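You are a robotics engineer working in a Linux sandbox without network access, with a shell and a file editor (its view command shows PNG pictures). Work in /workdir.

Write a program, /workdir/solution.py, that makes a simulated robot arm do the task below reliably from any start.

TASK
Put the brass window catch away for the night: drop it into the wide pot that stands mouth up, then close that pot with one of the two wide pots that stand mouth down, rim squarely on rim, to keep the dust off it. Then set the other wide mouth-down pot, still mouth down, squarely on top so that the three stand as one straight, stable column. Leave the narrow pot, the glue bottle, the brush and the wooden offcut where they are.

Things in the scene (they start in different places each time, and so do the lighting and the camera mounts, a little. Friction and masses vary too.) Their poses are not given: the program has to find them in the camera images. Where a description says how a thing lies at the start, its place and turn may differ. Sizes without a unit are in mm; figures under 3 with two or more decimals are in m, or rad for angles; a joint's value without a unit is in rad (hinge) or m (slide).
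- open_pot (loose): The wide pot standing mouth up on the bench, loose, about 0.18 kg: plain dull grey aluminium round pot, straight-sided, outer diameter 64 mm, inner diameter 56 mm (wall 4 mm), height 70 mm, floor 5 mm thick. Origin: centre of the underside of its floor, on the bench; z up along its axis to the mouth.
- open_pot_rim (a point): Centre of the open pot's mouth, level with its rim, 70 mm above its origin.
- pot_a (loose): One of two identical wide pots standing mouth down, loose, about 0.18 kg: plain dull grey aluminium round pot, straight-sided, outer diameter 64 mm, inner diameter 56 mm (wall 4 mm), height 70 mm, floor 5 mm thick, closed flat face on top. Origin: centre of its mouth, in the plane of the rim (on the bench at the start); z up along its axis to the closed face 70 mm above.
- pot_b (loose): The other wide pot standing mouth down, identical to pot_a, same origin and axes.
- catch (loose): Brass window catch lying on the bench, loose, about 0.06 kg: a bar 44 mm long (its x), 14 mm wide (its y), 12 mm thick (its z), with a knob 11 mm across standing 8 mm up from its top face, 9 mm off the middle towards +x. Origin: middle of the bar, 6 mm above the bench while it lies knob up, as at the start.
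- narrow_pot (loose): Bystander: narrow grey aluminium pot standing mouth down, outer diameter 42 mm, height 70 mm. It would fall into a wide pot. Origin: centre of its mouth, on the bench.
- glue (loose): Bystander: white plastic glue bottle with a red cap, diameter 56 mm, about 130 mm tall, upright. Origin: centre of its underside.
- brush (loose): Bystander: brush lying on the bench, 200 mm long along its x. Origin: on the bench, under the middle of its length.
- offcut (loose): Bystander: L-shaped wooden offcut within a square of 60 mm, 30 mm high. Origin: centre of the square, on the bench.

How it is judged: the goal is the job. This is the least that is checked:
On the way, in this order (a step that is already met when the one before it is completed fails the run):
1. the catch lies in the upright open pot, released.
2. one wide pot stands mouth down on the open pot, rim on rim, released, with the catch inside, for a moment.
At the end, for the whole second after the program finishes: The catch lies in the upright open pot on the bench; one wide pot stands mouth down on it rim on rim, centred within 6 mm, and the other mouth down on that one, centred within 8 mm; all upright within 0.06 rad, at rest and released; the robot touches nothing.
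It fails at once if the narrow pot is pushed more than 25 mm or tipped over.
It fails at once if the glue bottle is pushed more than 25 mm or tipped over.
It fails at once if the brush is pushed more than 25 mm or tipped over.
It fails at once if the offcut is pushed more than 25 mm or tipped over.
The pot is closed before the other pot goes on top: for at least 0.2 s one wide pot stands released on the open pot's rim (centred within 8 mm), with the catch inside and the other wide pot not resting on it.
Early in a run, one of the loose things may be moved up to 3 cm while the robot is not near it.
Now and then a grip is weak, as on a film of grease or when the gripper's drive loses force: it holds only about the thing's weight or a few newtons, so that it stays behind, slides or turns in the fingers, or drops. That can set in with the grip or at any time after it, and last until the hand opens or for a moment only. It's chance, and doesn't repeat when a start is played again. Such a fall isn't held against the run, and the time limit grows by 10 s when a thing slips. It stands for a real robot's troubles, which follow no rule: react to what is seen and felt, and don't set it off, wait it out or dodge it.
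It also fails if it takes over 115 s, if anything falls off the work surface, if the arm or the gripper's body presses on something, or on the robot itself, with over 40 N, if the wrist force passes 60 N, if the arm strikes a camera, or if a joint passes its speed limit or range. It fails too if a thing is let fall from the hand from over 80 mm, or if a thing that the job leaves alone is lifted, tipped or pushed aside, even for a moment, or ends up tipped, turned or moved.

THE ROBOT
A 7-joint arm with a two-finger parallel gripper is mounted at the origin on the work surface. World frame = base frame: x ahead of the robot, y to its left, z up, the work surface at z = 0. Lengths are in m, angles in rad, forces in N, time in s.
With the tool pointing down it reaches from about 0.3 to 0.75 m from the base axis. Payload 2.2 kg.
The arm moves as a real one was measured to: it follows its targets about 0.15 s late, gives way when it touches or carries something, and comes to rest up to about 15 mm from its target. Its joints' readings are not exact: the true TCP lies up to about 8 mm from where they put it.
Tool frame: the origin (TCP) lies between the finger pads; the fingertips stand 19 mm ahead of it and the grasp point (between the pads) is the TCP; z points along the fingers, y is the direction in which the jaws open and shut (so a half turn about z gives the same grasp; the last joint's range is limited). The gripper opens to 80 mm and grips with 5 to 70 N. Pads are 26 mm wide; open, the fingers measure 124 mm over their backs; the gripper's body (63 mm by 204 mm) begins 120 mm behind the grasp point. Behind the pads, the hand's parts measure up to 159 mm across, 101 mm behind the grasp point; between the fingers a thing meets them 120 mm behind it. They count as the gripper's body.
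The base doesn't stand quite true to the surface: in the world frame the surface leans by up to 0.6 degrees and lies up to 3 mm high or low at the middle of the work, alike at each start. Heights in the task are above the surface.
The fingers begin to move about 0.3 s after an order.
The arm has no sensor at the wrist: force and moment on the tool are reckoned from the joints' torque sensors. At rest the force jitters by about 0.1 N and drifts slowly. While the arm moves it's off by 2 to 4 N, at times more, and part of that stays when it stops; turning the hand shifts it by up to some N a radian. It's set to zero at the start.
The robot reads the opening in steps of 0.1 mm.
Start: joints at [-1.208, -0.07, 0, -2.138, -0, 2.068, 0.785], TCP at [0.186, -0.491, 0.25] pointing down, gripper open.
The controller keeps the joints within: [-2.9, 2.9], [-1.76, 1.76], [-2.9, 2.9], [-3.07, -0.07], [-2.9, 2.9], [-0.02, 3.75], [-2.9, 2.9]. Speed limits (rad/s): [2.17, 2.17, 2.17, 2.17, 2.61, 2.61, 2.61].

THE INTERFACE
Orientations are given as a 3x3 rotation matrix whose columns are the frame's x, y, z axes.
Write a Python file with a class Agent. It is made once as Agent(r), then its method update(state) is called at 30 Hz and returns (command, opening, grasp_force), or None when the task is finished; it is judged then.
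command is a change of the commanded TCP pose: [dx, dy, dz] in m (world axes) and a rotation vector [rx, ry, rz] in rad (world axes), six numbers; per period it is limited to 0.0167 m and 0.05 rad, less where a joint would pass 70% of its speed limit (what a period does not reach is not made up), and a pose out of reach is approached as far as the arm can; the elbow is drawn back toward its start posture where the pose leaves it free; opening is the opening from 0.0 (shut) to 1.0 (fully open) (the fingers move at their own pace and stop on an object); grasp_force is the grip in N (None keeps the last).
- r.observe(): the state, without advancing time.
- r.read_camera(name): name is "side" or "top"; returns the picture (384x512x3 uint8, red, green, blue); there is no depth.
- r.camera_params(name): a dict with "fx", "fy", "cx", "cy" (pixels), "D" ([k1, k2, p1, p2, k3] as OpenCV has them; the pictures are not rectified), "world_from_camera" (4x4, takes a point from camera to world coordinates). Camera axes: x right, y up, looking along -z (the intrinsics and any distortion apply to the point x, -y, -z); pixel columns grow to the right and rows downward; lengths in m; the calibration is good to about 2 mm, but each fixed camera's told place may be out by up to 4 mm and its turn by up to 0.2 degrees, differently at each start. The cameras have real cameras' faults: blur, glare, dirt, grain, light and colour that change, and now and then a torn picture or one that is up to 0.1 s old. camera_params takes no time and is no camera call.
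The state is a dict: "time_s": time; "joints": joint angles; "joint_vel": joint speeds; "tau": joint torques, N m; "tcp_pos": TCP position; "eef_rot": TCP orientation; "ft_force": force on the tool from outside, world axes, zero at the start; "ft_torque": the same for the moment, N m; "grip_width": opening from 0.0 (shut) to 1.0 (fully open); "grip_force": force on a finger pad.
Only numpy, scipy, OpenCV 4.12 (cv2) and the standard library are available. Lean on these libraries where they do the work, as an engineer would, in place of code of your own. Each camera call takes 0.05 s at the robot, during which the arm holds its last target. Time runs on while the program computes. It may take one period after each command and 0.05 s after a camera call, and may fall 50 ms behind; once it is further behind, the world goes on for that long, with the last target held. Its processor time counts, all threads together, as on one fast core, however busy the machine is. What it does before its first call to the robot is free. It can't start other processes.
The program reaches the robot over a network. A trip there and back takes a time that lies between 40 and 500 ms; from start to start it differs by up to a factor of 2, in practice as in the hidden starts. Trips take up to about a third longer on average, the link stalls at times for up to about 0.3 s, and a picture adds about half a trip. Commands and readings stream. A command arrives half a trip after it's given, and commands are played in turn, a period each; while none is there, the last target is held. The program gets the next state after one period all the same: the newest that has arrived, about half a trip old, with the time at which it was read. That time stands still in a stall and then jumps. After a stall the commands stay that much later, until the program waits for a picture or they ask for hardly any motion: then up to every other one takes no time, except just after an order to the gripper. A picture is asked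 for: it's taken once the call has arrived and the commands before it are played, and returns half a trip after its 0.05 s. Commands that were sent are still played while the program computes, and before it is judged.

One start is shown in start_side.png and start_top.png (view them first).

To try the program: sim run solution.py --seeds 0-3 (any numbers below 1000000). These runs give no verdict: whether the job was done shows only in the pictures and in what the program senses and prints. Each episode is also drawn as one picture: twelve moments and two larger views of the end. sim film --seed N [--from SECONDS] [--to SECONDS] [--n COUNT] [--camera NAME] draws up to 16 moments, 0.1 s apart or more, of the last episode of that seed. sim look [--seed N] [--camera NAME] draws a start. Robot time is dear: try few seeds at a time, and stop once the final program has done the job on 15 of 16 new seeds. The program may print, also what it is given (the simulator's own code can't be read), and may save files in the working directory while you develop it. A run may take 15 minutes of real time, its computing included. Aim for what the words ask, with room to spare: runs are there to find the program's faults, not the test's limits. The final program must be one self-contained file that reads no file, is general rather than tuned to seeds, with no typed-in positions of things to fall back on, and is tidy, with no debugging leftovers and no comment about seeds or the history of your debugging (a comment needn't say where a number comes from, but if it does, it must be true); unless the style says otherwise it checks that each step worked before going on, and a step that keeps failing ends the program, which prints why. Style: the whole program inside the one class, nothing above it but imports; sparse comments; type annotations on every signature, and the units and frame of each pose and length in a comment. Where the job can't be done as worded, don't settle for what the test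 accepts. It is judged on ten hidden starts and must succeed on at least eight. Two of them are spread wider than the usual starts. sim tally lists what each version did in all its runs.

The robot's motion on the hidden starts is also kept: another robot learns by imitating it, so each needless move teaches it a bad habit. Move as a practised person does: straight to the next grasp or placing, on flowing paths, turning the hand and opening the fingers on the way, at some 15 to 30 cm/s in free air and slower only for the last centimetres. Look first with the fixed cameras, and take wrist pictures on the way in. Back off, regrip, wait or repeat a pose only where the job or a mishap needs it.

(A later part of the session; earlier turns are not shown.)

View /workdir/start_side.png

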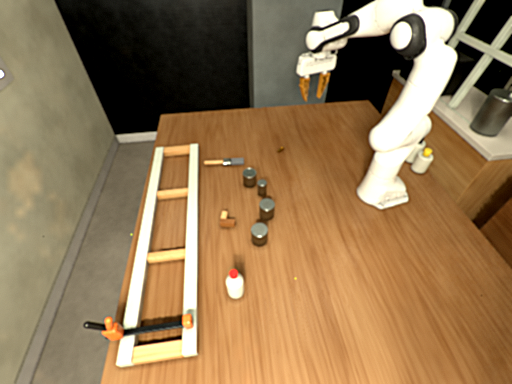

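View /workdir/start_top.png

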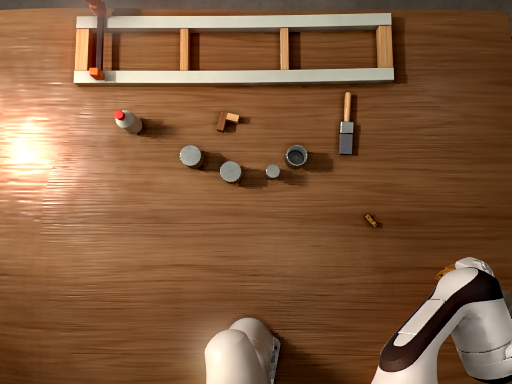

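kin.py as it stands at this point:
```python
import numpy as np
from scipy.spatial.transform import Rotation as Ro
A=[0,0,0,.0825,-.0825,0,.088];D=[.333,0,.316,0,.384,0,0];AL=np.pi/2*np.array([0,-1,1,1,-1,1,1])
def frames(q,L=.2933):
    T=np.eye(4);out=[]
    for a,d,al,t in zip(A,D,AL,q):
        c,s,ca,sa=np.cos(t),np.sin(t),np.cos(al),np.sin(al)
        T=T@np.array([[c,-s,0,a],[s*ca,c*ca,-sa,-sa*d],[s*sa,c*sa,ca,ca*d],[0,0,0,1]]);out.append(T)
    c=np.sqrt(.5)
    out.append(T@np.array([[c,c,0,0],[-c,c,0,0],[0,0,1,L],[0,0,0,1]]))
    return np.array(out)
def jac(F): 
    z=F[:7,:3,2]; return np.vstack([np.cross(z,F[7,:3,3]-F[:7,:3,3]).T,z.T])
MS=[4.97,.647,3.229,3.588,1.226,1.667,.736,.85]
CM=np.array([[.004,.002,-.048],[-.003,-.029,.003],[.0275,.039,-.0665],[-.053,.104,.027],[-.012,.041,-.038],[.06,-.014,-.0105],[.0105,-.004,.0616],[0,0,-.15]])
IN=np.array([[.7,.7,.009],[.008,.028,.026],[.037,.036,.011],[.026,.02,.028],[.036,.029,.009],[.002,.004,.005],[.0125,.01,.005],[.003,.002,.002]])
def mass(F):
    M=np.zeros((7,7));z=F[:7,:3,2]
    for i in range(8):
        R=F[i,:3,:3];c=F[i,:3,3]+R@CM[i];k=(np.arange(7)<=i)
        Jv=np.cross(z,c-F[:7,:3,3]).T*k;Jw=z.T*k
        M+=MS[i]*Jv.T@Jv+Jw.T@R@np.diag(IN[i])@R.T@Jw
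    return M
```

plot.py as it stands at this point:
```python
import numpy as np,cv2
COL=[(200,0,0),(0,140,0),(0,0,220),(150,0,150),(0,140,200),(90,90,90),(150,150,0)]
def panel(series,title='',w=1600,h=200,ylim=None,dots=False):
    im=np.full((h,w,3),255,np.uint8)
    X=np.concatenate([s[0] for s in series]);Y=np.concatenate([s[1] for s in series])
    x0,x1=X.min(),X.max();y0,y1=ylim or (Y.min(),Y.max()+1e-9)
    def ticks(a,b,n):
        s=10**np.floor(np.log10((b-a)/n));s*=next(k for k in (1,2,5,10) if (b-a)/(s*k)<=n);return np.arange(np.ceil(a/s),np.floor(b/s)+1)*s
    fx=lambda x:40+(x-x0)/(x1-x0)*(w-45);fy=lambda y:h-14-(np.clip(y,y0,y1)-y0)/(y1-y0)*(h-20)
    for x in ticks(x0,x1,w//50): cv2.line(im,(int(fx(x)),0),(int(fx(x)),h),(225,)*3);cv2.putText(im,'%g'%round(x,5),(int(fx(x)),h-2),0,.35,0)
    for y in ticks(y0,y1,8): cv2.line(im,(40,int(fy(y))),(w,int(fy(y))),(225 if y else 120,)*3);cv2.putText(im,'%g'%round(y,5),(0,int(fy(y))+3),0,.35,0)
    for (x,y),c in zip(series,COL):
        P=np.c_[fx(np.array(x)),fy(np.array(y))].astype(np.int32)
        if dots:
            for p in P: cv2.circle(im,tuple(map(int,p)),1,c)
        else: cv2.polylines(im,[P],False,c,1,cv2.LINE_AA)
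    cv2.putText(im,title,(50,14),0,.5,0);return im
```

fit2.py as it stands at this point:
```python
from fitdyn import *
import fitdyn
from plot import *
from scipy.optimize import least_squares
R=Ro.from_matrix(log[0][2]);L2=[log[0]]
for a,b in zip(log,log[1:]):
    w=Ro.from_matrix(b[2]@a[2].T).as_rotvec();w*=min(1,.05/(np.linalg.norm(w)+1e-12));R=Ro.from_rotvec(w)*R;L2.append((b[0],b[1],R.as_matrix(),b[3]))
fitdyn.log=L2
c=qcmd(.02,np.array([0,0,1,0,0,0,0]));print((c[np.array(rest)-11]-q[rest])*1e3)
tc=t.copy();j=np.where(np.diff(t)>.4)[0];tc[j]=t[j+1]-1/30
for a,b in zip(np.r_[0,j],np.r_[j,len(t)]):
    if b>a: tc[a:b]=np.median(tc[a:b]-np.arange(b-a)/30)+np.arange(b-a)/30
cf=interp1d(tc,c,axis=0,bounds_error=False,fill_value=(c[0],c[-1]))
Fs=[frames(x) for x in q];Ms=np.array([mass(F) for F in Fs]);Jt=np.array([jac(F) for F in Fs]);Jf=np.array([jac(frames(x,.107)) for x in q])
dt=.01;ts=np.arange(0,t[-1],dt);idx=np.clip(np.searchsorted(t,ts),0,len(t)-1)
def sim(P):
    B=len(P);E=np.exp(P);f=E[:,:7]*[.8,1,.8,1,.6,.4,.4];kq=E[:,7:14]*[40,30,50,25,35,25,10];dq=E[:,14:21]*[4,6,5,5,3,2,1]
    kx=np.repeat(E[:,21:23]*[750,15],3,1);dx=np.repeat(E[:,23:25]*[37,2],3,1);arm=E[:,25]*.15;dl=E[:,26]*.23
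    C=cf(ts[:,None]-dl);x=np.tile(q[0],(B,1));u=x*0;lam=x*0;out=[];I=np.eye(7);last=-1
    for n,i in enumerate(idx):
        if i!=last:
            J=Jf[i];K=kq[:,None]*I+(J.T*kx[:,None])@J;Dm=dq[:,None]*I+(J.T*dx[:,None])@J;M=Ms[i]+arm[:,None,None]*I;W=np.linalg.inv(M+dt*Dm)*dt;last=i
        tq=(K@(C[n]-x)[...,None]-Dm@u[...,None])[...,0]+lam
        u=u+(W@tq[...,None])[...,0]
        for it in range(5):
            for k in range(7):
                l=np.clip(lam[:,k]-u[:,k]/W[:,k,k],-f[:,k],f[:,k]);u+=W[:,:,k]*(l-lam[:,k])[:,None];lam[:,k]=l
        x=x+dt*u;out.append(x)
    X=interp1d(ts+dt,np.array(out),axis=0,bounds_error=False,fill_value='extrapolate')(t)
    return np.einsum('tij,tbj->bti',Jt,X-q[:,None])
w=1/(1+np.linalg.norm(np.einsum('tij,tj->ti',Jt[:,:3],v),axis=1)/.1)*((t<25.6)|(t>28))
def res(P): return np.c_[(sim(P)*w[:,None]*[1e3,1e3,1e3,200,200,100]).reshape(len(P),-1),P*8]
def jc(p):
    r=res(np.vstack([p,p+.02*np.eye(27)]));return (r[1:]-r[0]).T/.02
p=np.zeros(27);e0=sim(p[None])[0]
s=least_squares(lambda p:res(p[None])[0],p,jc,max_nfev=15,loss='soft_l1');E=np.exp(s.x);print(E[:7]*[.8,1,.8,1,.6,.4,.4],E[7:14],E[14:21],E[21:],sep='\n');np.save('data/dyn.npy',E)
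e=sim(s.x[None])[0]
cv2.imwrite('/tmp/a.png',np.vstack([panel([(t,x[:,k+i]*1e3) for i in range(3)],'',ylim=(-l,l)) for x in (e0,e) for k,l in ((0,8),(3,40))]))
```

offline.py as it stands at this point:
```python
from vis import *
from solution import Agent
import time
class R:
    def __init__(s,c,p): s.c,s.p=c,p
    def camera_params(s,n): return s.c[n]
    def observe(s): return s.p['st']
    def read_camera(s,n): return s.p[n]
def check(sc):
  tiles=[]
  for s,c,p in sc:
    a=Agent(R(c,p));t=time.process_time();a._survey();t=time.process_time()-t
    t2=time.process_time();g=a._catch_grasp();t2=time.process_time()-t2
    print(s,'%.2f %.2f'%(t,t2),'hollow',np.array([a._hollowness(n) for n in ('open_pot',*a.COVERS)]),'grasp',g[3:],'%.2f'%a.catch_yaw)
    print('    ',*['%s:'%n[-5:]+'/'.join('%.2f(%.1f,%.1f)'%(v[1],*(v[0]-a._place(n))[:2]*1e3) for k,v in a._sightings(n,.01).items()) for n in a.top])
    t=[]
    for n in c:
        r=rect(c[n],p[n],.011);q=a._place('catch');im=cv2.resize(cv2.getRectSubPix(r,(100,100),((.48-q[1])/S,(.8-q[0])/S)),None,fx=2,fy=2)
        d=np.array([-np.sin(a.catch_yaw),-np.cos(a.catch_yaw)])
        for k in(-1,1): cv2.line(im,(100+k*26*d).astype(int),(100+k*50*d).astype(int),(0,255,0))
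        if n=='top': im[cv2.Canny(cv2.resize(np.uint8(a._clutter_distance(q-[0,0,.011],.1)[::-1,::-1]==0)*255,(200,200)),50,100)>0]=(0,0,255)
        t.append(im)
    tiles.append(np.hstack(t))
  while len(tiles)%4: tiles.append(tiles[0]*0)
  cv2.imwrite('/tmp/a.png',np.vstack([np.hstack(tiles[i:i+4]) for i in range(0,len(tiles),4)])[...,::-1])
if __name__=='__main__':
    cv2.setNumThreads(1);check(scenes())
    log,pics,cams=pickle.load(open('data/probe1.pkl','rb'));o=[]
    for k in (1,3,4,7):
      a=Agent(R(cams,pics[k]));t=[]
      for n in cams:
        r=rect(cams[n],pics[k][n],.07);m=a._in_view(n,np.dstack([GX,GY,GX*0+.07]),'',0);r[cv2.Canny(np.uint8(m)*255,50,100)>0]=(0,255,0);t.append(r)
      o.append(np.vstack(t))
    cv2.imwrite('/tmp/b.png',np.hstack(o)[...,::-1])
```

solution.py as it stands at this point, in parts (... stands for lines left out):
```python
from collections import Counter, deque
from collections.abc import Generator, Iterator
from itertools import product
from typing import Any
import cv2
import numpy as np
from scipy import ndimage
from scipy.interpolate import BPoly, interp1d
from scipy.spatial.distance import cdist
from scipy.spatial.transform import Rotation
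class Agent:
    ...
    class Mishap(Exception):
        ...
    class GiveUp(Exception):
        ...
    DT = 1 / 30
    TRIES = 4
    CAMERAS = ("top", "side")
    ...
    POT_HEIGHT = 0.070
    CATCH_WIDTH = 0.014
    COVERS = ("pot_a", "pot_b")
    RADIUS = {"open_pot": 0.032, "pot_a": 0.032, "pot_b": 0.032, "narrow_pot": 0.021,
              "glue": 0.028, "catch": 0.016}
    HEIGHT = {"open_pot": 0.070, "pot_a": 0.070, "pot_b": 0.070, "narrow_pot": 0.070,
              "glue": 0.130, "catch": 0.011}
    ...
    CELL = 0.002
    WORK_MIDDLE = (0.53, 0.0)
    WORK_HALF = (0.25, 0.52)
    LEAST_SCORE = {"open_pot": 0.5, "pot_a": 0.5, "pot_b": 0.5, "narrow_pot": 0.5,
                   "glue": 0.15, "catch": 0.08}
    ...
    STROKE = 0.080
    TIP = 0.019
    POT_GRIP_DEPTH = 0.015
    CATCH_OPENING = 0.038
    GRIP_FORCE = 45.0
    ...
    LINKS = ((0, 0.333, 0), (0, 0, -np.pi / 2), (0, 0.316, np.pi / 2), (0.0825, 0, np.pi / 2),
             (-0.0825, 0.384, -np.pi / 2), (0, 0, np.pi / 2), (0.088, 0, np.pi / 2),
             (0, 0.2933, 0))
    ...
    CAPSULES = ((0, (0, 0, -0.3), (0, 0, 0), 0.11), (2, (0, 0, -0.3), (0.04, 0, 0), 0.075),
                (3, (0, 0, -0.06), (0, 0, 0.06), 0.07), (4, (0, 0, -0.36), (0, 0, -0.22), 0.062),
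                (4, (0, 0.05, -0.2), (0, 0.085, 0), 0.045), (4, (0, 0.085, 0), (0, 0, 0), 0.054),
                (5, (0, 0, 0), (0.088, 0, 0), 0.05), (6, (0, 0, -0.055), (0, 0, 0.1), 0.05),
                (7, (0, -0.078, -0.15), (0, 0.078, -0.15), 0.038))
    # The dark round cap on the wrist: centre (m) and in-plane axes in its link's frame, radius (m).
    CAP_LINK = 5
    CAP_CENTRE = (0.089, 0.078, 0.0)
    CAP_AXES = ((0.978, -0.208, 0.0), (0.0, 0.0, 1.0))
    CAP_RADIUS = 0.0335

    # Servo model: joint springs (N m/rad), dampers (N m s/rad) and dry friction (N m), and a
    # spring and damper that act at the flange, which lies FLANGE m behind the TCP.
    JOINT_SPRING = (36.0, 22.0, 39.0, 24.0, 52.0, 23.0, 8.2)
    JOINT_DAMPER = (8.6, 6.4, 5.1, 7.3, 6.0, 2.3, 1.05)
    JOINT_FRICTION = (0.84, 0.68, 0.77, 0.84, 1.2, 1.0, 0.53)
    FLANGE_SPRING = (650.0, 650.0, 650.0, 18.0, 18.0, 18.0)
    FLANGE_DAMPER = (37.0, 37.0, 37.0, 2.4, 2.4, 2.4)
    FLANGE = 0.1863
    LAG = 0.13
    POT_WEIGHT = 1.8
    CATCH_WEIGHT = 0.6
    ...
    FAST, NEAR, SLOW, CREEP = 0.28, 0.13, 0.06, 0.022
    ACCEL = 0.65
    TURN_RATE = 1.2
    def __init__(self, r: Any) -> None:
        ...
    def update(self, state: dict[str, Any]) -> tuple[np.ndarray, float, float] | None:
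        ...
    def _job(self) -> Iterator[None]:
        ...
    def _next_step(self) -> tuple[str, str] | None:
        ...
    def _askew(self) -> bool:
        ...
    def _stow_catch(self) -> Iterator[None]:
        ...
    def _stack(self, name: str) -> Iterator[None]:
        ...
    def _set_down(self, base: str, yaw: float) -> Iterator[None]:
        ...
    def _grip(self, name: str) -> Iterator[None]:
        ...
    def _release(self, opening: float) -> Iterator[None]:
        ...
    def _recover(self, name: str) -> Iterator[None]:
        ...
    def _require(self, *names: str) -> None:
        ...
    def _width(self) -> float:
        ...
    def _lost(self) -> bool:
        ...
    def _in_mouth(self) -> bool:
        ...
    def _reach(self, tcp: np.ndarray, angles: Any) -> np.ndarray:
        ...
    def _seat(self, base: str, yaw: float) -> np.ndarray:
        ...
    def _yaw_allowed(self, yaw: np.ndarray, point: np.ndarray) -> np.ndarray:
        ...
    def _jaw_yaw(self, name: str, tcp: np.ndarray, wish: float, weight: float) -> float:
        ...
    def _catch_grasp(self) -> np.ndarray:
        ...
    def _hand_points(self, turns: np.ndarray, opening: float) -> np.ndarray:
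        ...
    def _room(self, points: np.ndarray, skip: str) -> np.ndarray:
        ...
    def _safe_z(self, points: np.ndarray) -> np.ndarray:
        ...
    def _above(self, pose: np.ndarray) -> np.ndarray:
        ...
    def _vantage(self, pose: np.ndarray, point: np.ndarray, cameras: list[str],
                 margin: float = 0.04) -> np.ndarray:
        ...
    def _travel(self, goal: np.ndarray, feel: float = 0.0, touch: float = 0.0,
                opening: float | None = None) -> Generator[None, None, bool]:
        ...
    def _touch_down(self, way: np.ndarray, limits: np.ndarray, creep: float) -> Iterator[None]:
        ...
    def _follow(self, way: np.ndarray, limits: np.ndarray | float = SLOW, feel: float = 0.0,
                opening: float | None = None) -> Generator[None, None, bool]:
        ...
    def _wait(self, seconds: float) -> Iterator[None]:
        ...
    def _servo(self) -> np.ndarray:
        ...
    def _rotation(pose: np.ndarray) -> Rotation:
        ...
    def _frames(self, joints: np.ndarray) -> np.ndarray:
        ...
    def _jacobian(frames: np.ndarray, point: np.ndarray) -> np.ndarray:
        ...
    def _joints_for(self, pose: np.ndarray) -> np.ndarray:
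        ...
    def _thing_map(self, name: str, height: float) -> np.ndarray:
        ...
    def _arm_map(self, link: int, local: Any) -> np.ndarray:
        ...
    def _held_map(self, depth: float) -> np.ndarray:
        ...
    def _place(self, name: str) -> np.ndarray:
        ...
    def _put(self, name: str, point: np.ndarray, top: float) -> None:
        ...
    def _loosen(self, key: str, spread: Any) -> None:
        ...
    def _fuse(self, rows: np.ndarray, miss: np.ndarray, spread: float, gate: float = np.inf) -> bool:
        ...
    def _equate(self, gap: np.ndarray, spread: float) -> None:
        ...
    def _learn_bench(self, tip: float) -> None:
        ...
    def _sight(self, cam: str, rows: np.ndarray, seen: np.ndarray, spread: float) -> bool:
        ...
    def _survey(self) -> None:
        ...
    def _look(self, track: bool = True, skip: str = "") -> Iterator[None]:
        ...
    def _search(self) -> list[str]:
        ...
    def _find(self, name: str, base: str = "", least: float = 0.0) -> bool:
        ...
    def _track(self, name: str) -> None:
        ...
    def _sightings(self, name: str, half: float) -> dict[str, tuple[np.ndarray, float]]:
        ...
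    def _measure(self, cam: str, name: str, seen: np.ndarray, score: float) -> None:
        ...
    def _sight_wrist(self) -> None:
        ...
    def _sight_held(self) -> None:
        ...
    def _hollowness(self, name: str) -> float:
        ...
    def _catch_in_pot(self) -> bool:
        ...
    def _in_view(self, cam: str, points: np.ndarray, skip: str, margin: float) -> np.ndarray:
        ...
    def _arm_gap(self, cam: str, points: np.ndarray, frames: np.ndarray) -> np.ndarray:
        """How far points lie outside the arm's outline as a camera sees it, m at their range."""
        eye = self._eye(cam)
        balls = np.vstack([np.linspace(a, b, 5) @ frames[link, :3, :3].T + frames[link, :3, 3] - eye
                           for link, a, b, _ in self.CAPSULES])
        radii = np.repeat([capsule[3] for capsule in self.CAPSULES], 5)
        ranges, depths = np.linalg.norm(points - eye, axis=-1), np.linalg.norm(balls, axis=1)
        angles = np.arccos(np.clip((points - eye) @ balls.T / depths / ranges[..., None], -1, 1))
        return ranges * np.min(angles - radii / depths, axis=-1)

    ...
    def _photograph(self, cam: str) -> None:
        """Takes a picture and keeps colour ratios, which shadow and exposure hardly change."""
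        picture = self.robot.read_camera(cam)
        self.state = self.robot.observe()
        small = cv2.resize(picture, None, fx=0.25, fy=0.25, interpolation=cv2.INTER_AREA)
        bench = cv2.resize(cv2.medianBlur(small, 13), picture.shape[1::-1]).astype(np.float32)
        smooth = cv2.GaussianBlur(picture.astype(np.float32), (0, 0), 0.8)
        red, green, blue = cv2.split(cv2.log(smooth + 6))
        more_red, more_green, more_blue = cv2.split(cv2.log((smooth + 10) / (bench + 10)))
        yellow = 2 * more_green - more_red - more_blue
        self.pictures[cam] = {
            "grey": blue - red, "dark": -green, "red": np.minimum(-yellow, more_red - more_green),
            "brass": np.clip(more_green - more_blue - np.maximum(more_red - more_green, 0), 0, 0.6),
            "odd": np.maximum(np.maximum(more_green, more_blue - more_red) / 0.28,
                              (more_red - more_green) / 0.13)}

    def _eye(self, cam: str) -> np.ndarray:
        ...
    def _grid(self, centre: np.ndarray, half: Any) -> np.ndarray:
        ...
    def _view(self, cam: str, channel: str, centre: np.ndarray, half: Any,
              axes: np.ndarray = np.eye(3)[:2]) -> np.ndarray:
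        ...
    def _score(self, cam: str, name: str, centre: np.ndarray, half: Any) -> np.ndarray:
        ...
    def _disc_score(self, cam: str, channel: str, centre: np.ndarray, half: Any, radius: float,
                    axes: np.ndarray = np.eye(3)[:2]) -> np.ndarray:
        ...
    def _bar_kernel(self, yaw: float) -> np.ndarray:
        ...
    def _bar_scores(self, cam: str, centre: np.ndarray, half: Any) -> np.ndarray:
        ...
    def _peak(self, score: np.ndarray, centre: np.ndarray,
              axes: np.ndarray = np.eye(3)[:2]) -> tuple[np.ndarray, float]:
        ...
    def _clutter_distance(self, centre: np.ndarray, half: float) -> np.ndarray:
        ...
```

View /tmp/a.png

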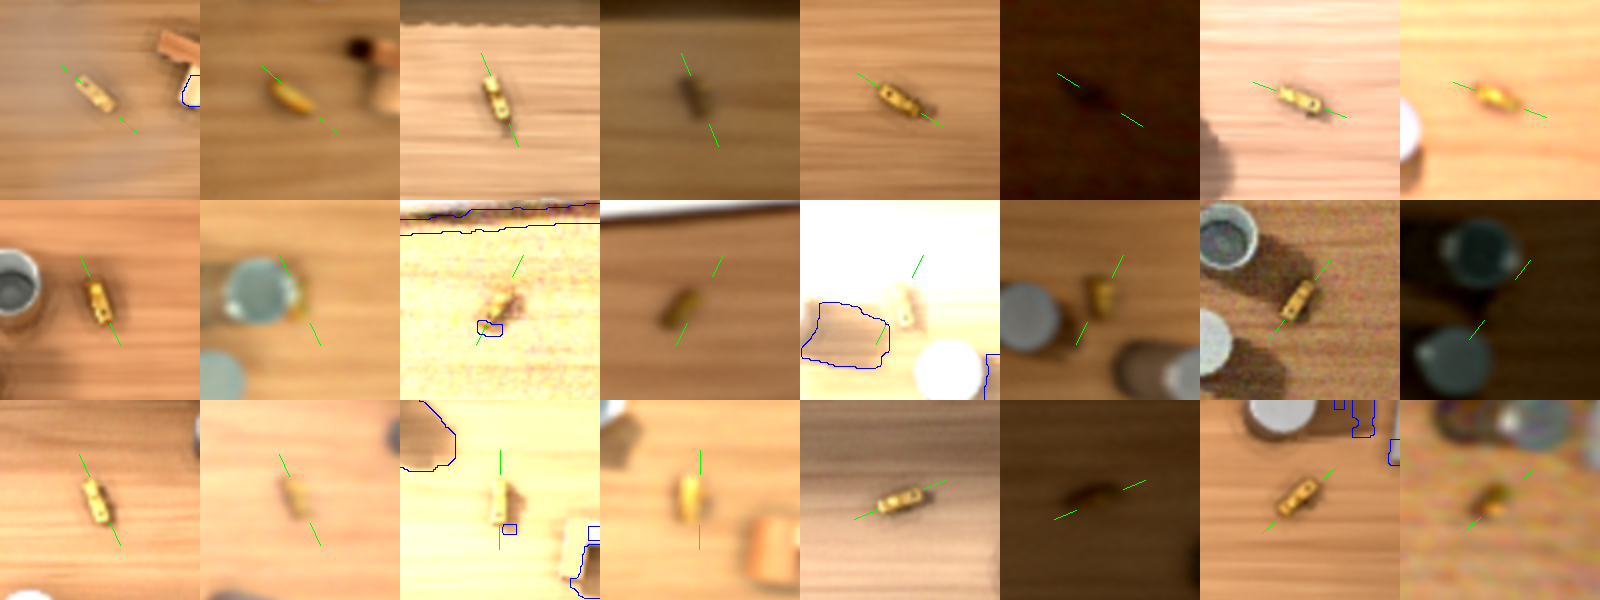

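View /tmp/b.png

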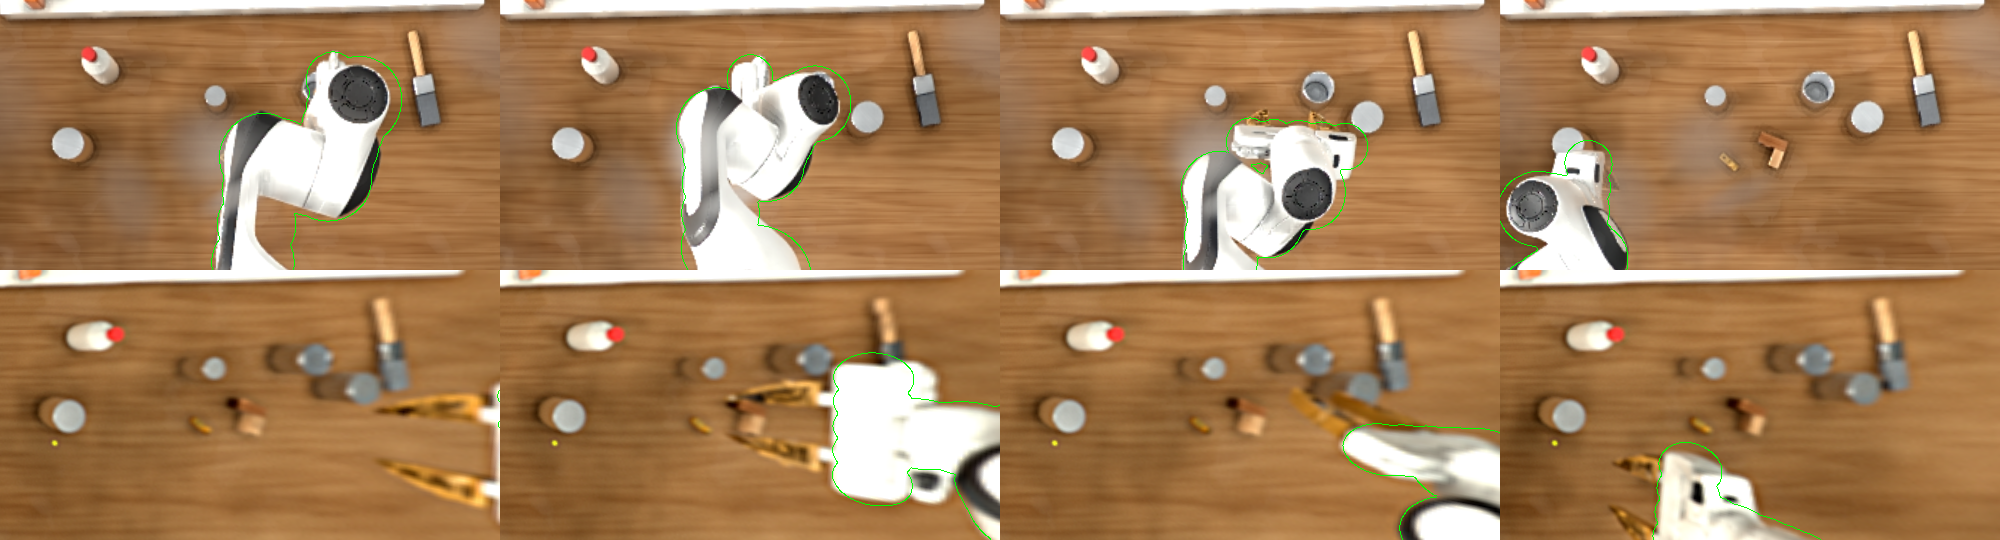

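```bash
cd /workdir; python3 - <<'E'
s=open('solution.py').read()
s=s.replace("(0.089, 0.078, 0.0)","(0.091, 0.068, 0.0)").replace("((0.978, -0.208, 0.0)","((0.982, -0.188, 0.0)").replace("CAP_RADIUS = 0.0335","CAP_RADIUS = 0.034")
s=s.replace("""        eye = self._eye(cam)
        balls""","""        eye, half = self._eye(cam), self._width() / 2
        capsules = [*self.CAPSULES, *((7, (0, side * (half + 0.02), -0.09), (0, side * half, 0), 0.02)
                                      for side in (-1, 1))]
        balls""").replace("for link, a, b, _ in self.CAPSULES","for link, a, b, _ in capsules").replace("for capsule in self.CAPSULES]","for capsule in capsules]")
s=s.replace("more_blue - more_red) / 0.28","more_blue - more_red) / 0.22").replace("more_green) / 0.13","more_green) / 0.1")
open('solution.py','w').write(s)
E
cat > mysim.py <<'E'
import sys
from offline import *
from kin import *
from plot import *
E=np.load('data/dyn.npy')
class Sim(R):
    def __init__(s,c,p,seed):
        super().__init__(c,p);g=np.random.default_rng(seed);s.q=p['st']['joints'].copy();s.qc=s.q.copy();s.u=np.zeros(7);s.lam=np.zeros(7);s.t=0
        s.f=E[:7]*[.8,1,.8,1,.6,.4,.4]*g.uniform(.8,1.2,7);s.w=.08;s.ow=[.08]*9;s.cq=[np.zeros(6)]*5;s.F=np.zeros(3);s.hist=[s.st()]*4;s.a=None;s.rec=[]
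    def st(s):
        F=frames(s.q)[7];return dict(time_s=s.t,joints=s.q.copy(),joint_vel=s.u.copy(),tcp_pos=F[:3,3],eef_rot=F[:3,:3],ft_force=s.F.copy(),ft_torque=np.zeros(3),grip_width=s.w/.08,grip_force=40.*(s.w>s.ow[-1]))
    def observe(s): return s.hist[-4]
    def read_camera(s,n):
        for i in range(10): s.step(np.zeros(6),s.ow[-1],0)
        return s.p[n]
    def step(s,cmd,o,null=1):
        a=s.a;s.cq.append(cmd);d=s.cq.pop(0);s.ow.append(o);o=s.ow.pop(0)
        F=frames(s.qc);p=F[7,:3,3]+d[:3];Rm=Ro.from_rotvec(d[3:]).as_matrix()@F[7,:3,:3]
        for it in range(3):
            F=frames(s.qc);J=jac(F);P=np.linalg.pinv(J);s.qc=s.qc+P@np.r_[p-F[7,:3,3],Ro.from_matrix(Rm@F[7,:3,:3].T).as_rotvec()]-(it==0)*null*.021*(np.eye(7)-P@J)[2]*s.qc[2]
        s.w=max(s.w+np.clip(o-s.w,-.0033,.0033),min(s.w,.064 if a.catch_stowed else .014))
        I=np.eye(7);dt=1/150;J=jac(frames(s.q,.107));K=E[7:14]*[40,30,50,25,35,25,10]*I+J.T*np.repeat(E[21:23]*[750,15],3)@J;D=E[14:21]*[4,6,5,5,3,2,1]*I+J.T*np.repeat(E[23:25]*[37,2],3)@J
        W=np.linalg.inv(mass(frames(s.q))+E[25]*.15*I+dt*D)*dt
        for n in range(5):
            F=frames(s.q);Jt=jac(F);p=F[7,:3,3];fl=.019
            if a.held in a.COVERS and np.linalg.norm(p[:2]-a._place('open_pot')[:2])<.06: fl=.07*len(a.column)+.055
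            s.F=np.array([0,0,max(0,(fl-p[2])*3e4-200*(Jt[2]@s.u))*(p[2]<fl)-(1.8 if a.held in a.COVERS else 0)])
            s.u=s.u+W@(K@(s.qc-s.q)-D@s.u+s.lam+Jt[:3].T@s.F)
            for it in range(5):
                for k in range(7):
                    l=min(max(s.lam[k]-s.u[k]/W[k,k],-s.f[k]),s.f[k]);s.u+=W[:,k]*(l-s.lam[k]);s.lam[k]=l
            s.q=s.q+dt*s.u
        s.t+=1/30;s.hist.append(s.st());s.rec.append((s.t,a.pose.copy(),s.hist[-1]))
class A(Agent):
    def _look(s,track=True,skip=''):
        yield from s._wait(.13);s._photograph('top');s._photograph('side')
        if not track: s.x[s.slot['held']][0]+=.002; s.x[3]+=.003
        if skip: s.rep('grip')
    def rep(s,k):
        st=s.robot.hist[-1];print('  ',k,'%.1f'%st['time_s'],(st['tcp_pos']-s.pose[:3])*1e3,(Ro.from_matrix(st['eef_rot'])*s._rotation(s.pose).inv()).as_rotvec()*1e3,'%.1f'%st['ft_force'][2])
    def _release(s,o):
        yield from super()._release(o);s.rep('rel ')
if __name__=='__main__':
  o=[]
  for s,c,p in list(scenes())[:4]:
    r=Sim(c,p,s);a=A(r);r.a=a;print(s)
    while (u:=a.update(r.observe())) is not None: r.step(u[0],u[1]*.08)
    t=np.array([x[0] for x in r.rec]);P=np.array([x[1] for x in r.rec]);X=np.array([x[2]['tcp_pos'] for x in r.rec])
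    o+=[np.hstack([panel([(t[1:],np.linalg.norm(np.diff(X,axis=0),axis=1)*30),(t,X[:,2]),(t,np.array([x[2]['ft_force'][2] for x in r.rec])/100)],'speed,z,F',1200),panel([(P[:,1],P[:,2]),(X[:,1],X[:,2])],'yz',500)]),
        np.hstack([panel([(t[9:],(X[9:,i]-P[:-9,i])*1e3) for i in range(3)],'err',1200,ylim=(-8,8)),panel([(P[:,0],P[:,2]),(X[:,0],X[:,2])],'xz',500)])]
  cv2.imwrite('/tmp/a.png',np.vstack(o))
E
OPENBLAS_NUM_THREADS=1 python3 mysim.py
```

View /tmp/a.png

```text
0
   grip 6.9 [ 6.   -0.36 -1.23] [ -2.54 -11.8    1.87] 0.0
   rel  9.9 [-1.81  0.8   0.11] [-1.    4.96 -0.62] 0.0
   grip 12.7 [ 0.11  0.89 -1.44] [4.09 1.86 3.3 ] 0.0
   rel  16.3 [ 1.43 -0.86 -0.73] [ 0.74 -4.52 -2.95] 0.0
   grip 20.8 [ 0.07 -0.6  -0.5 ] [-2.75 -1.8  -2.51] 0.0
   rel  26.7 [2.18 0.68 1.16] [ 4.7  -5.44  3.91] 0.0
Done: the catch is shut in and the column stands.
1
   grip 7.1 [ 3.42 -2.66 -0.78] [-13.73  -7.4    2.81] 0.0
   rel  9.8 [ 0.23  0.79 -0.45] [3.58 3.53 2.25] 0.0
   grip 13.1 [-1.32  0.6  -1.38] [ 3.08  0.31 -3.1 ] 0.0
   rel  18.4 [ 0.6   0.34 -1.38] [-0.36 -1.42 -0.43] 0.0
   grip 22.0 [1.35 0.3  0.27] [-0.51 -4.16  3.41] 0.0
   rel  26.3 [ 1.01  0.18 -1.31] [ 2.72 -2.01 -0.88] 0.0
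Done: the catch is shut in and the column stands.
4
   grip 6.1 [ 5.94 -2.75 -1.27] [ -8.72 -12.17   3.44] 0.0
   rel  9.4 [-0.79 -0.85 -1.76] [-6.84  1.2  -1.36] 0.0
   grip 13.0 [ 0.52  0.49 -1.6 ] [-0.37  0.6   1.21] 0.0
   rel  17.3 [ 0.75  1.09 -0.78] [ 1.97 -2.29  2.78] 0.0
   grip 20.6 [-0.35  0.18 -1.47] [-4.1   1.35 -2.3 ] 0.0
   rel  24.6 [ 1.16  1.64 -0.7 ] [ 2.59 -2.66  0.6 ] 0.0
Done: the catch is shut in and the column stands.
5
   grip 7.3 [ 4.08  2.31 -1.14] [  3.19 -11.81   3.06] 0.0
   rel  10.7 [-1.15  0.71 -0.27] [2.18 2.55 4.92] 0.0
   grip 13.5 [ 0.15  0.21 -1.16] [-0.48  2.49 -3.25] 0.0
   rel  18.0 [ 0.15 -0.32  0.03] [ 0.2  -2.16 -1.53] 0.0
   grip 22.4 [ 0.08 -0.44  0.04] [ 0.14 -1.89  2.77] 0.0
   rel  28.3 [ 0.28 -0.42 -0.04] [-0.39 -0.24  2.86] 0.0
Done: the catch is shut in and the column stands.
```

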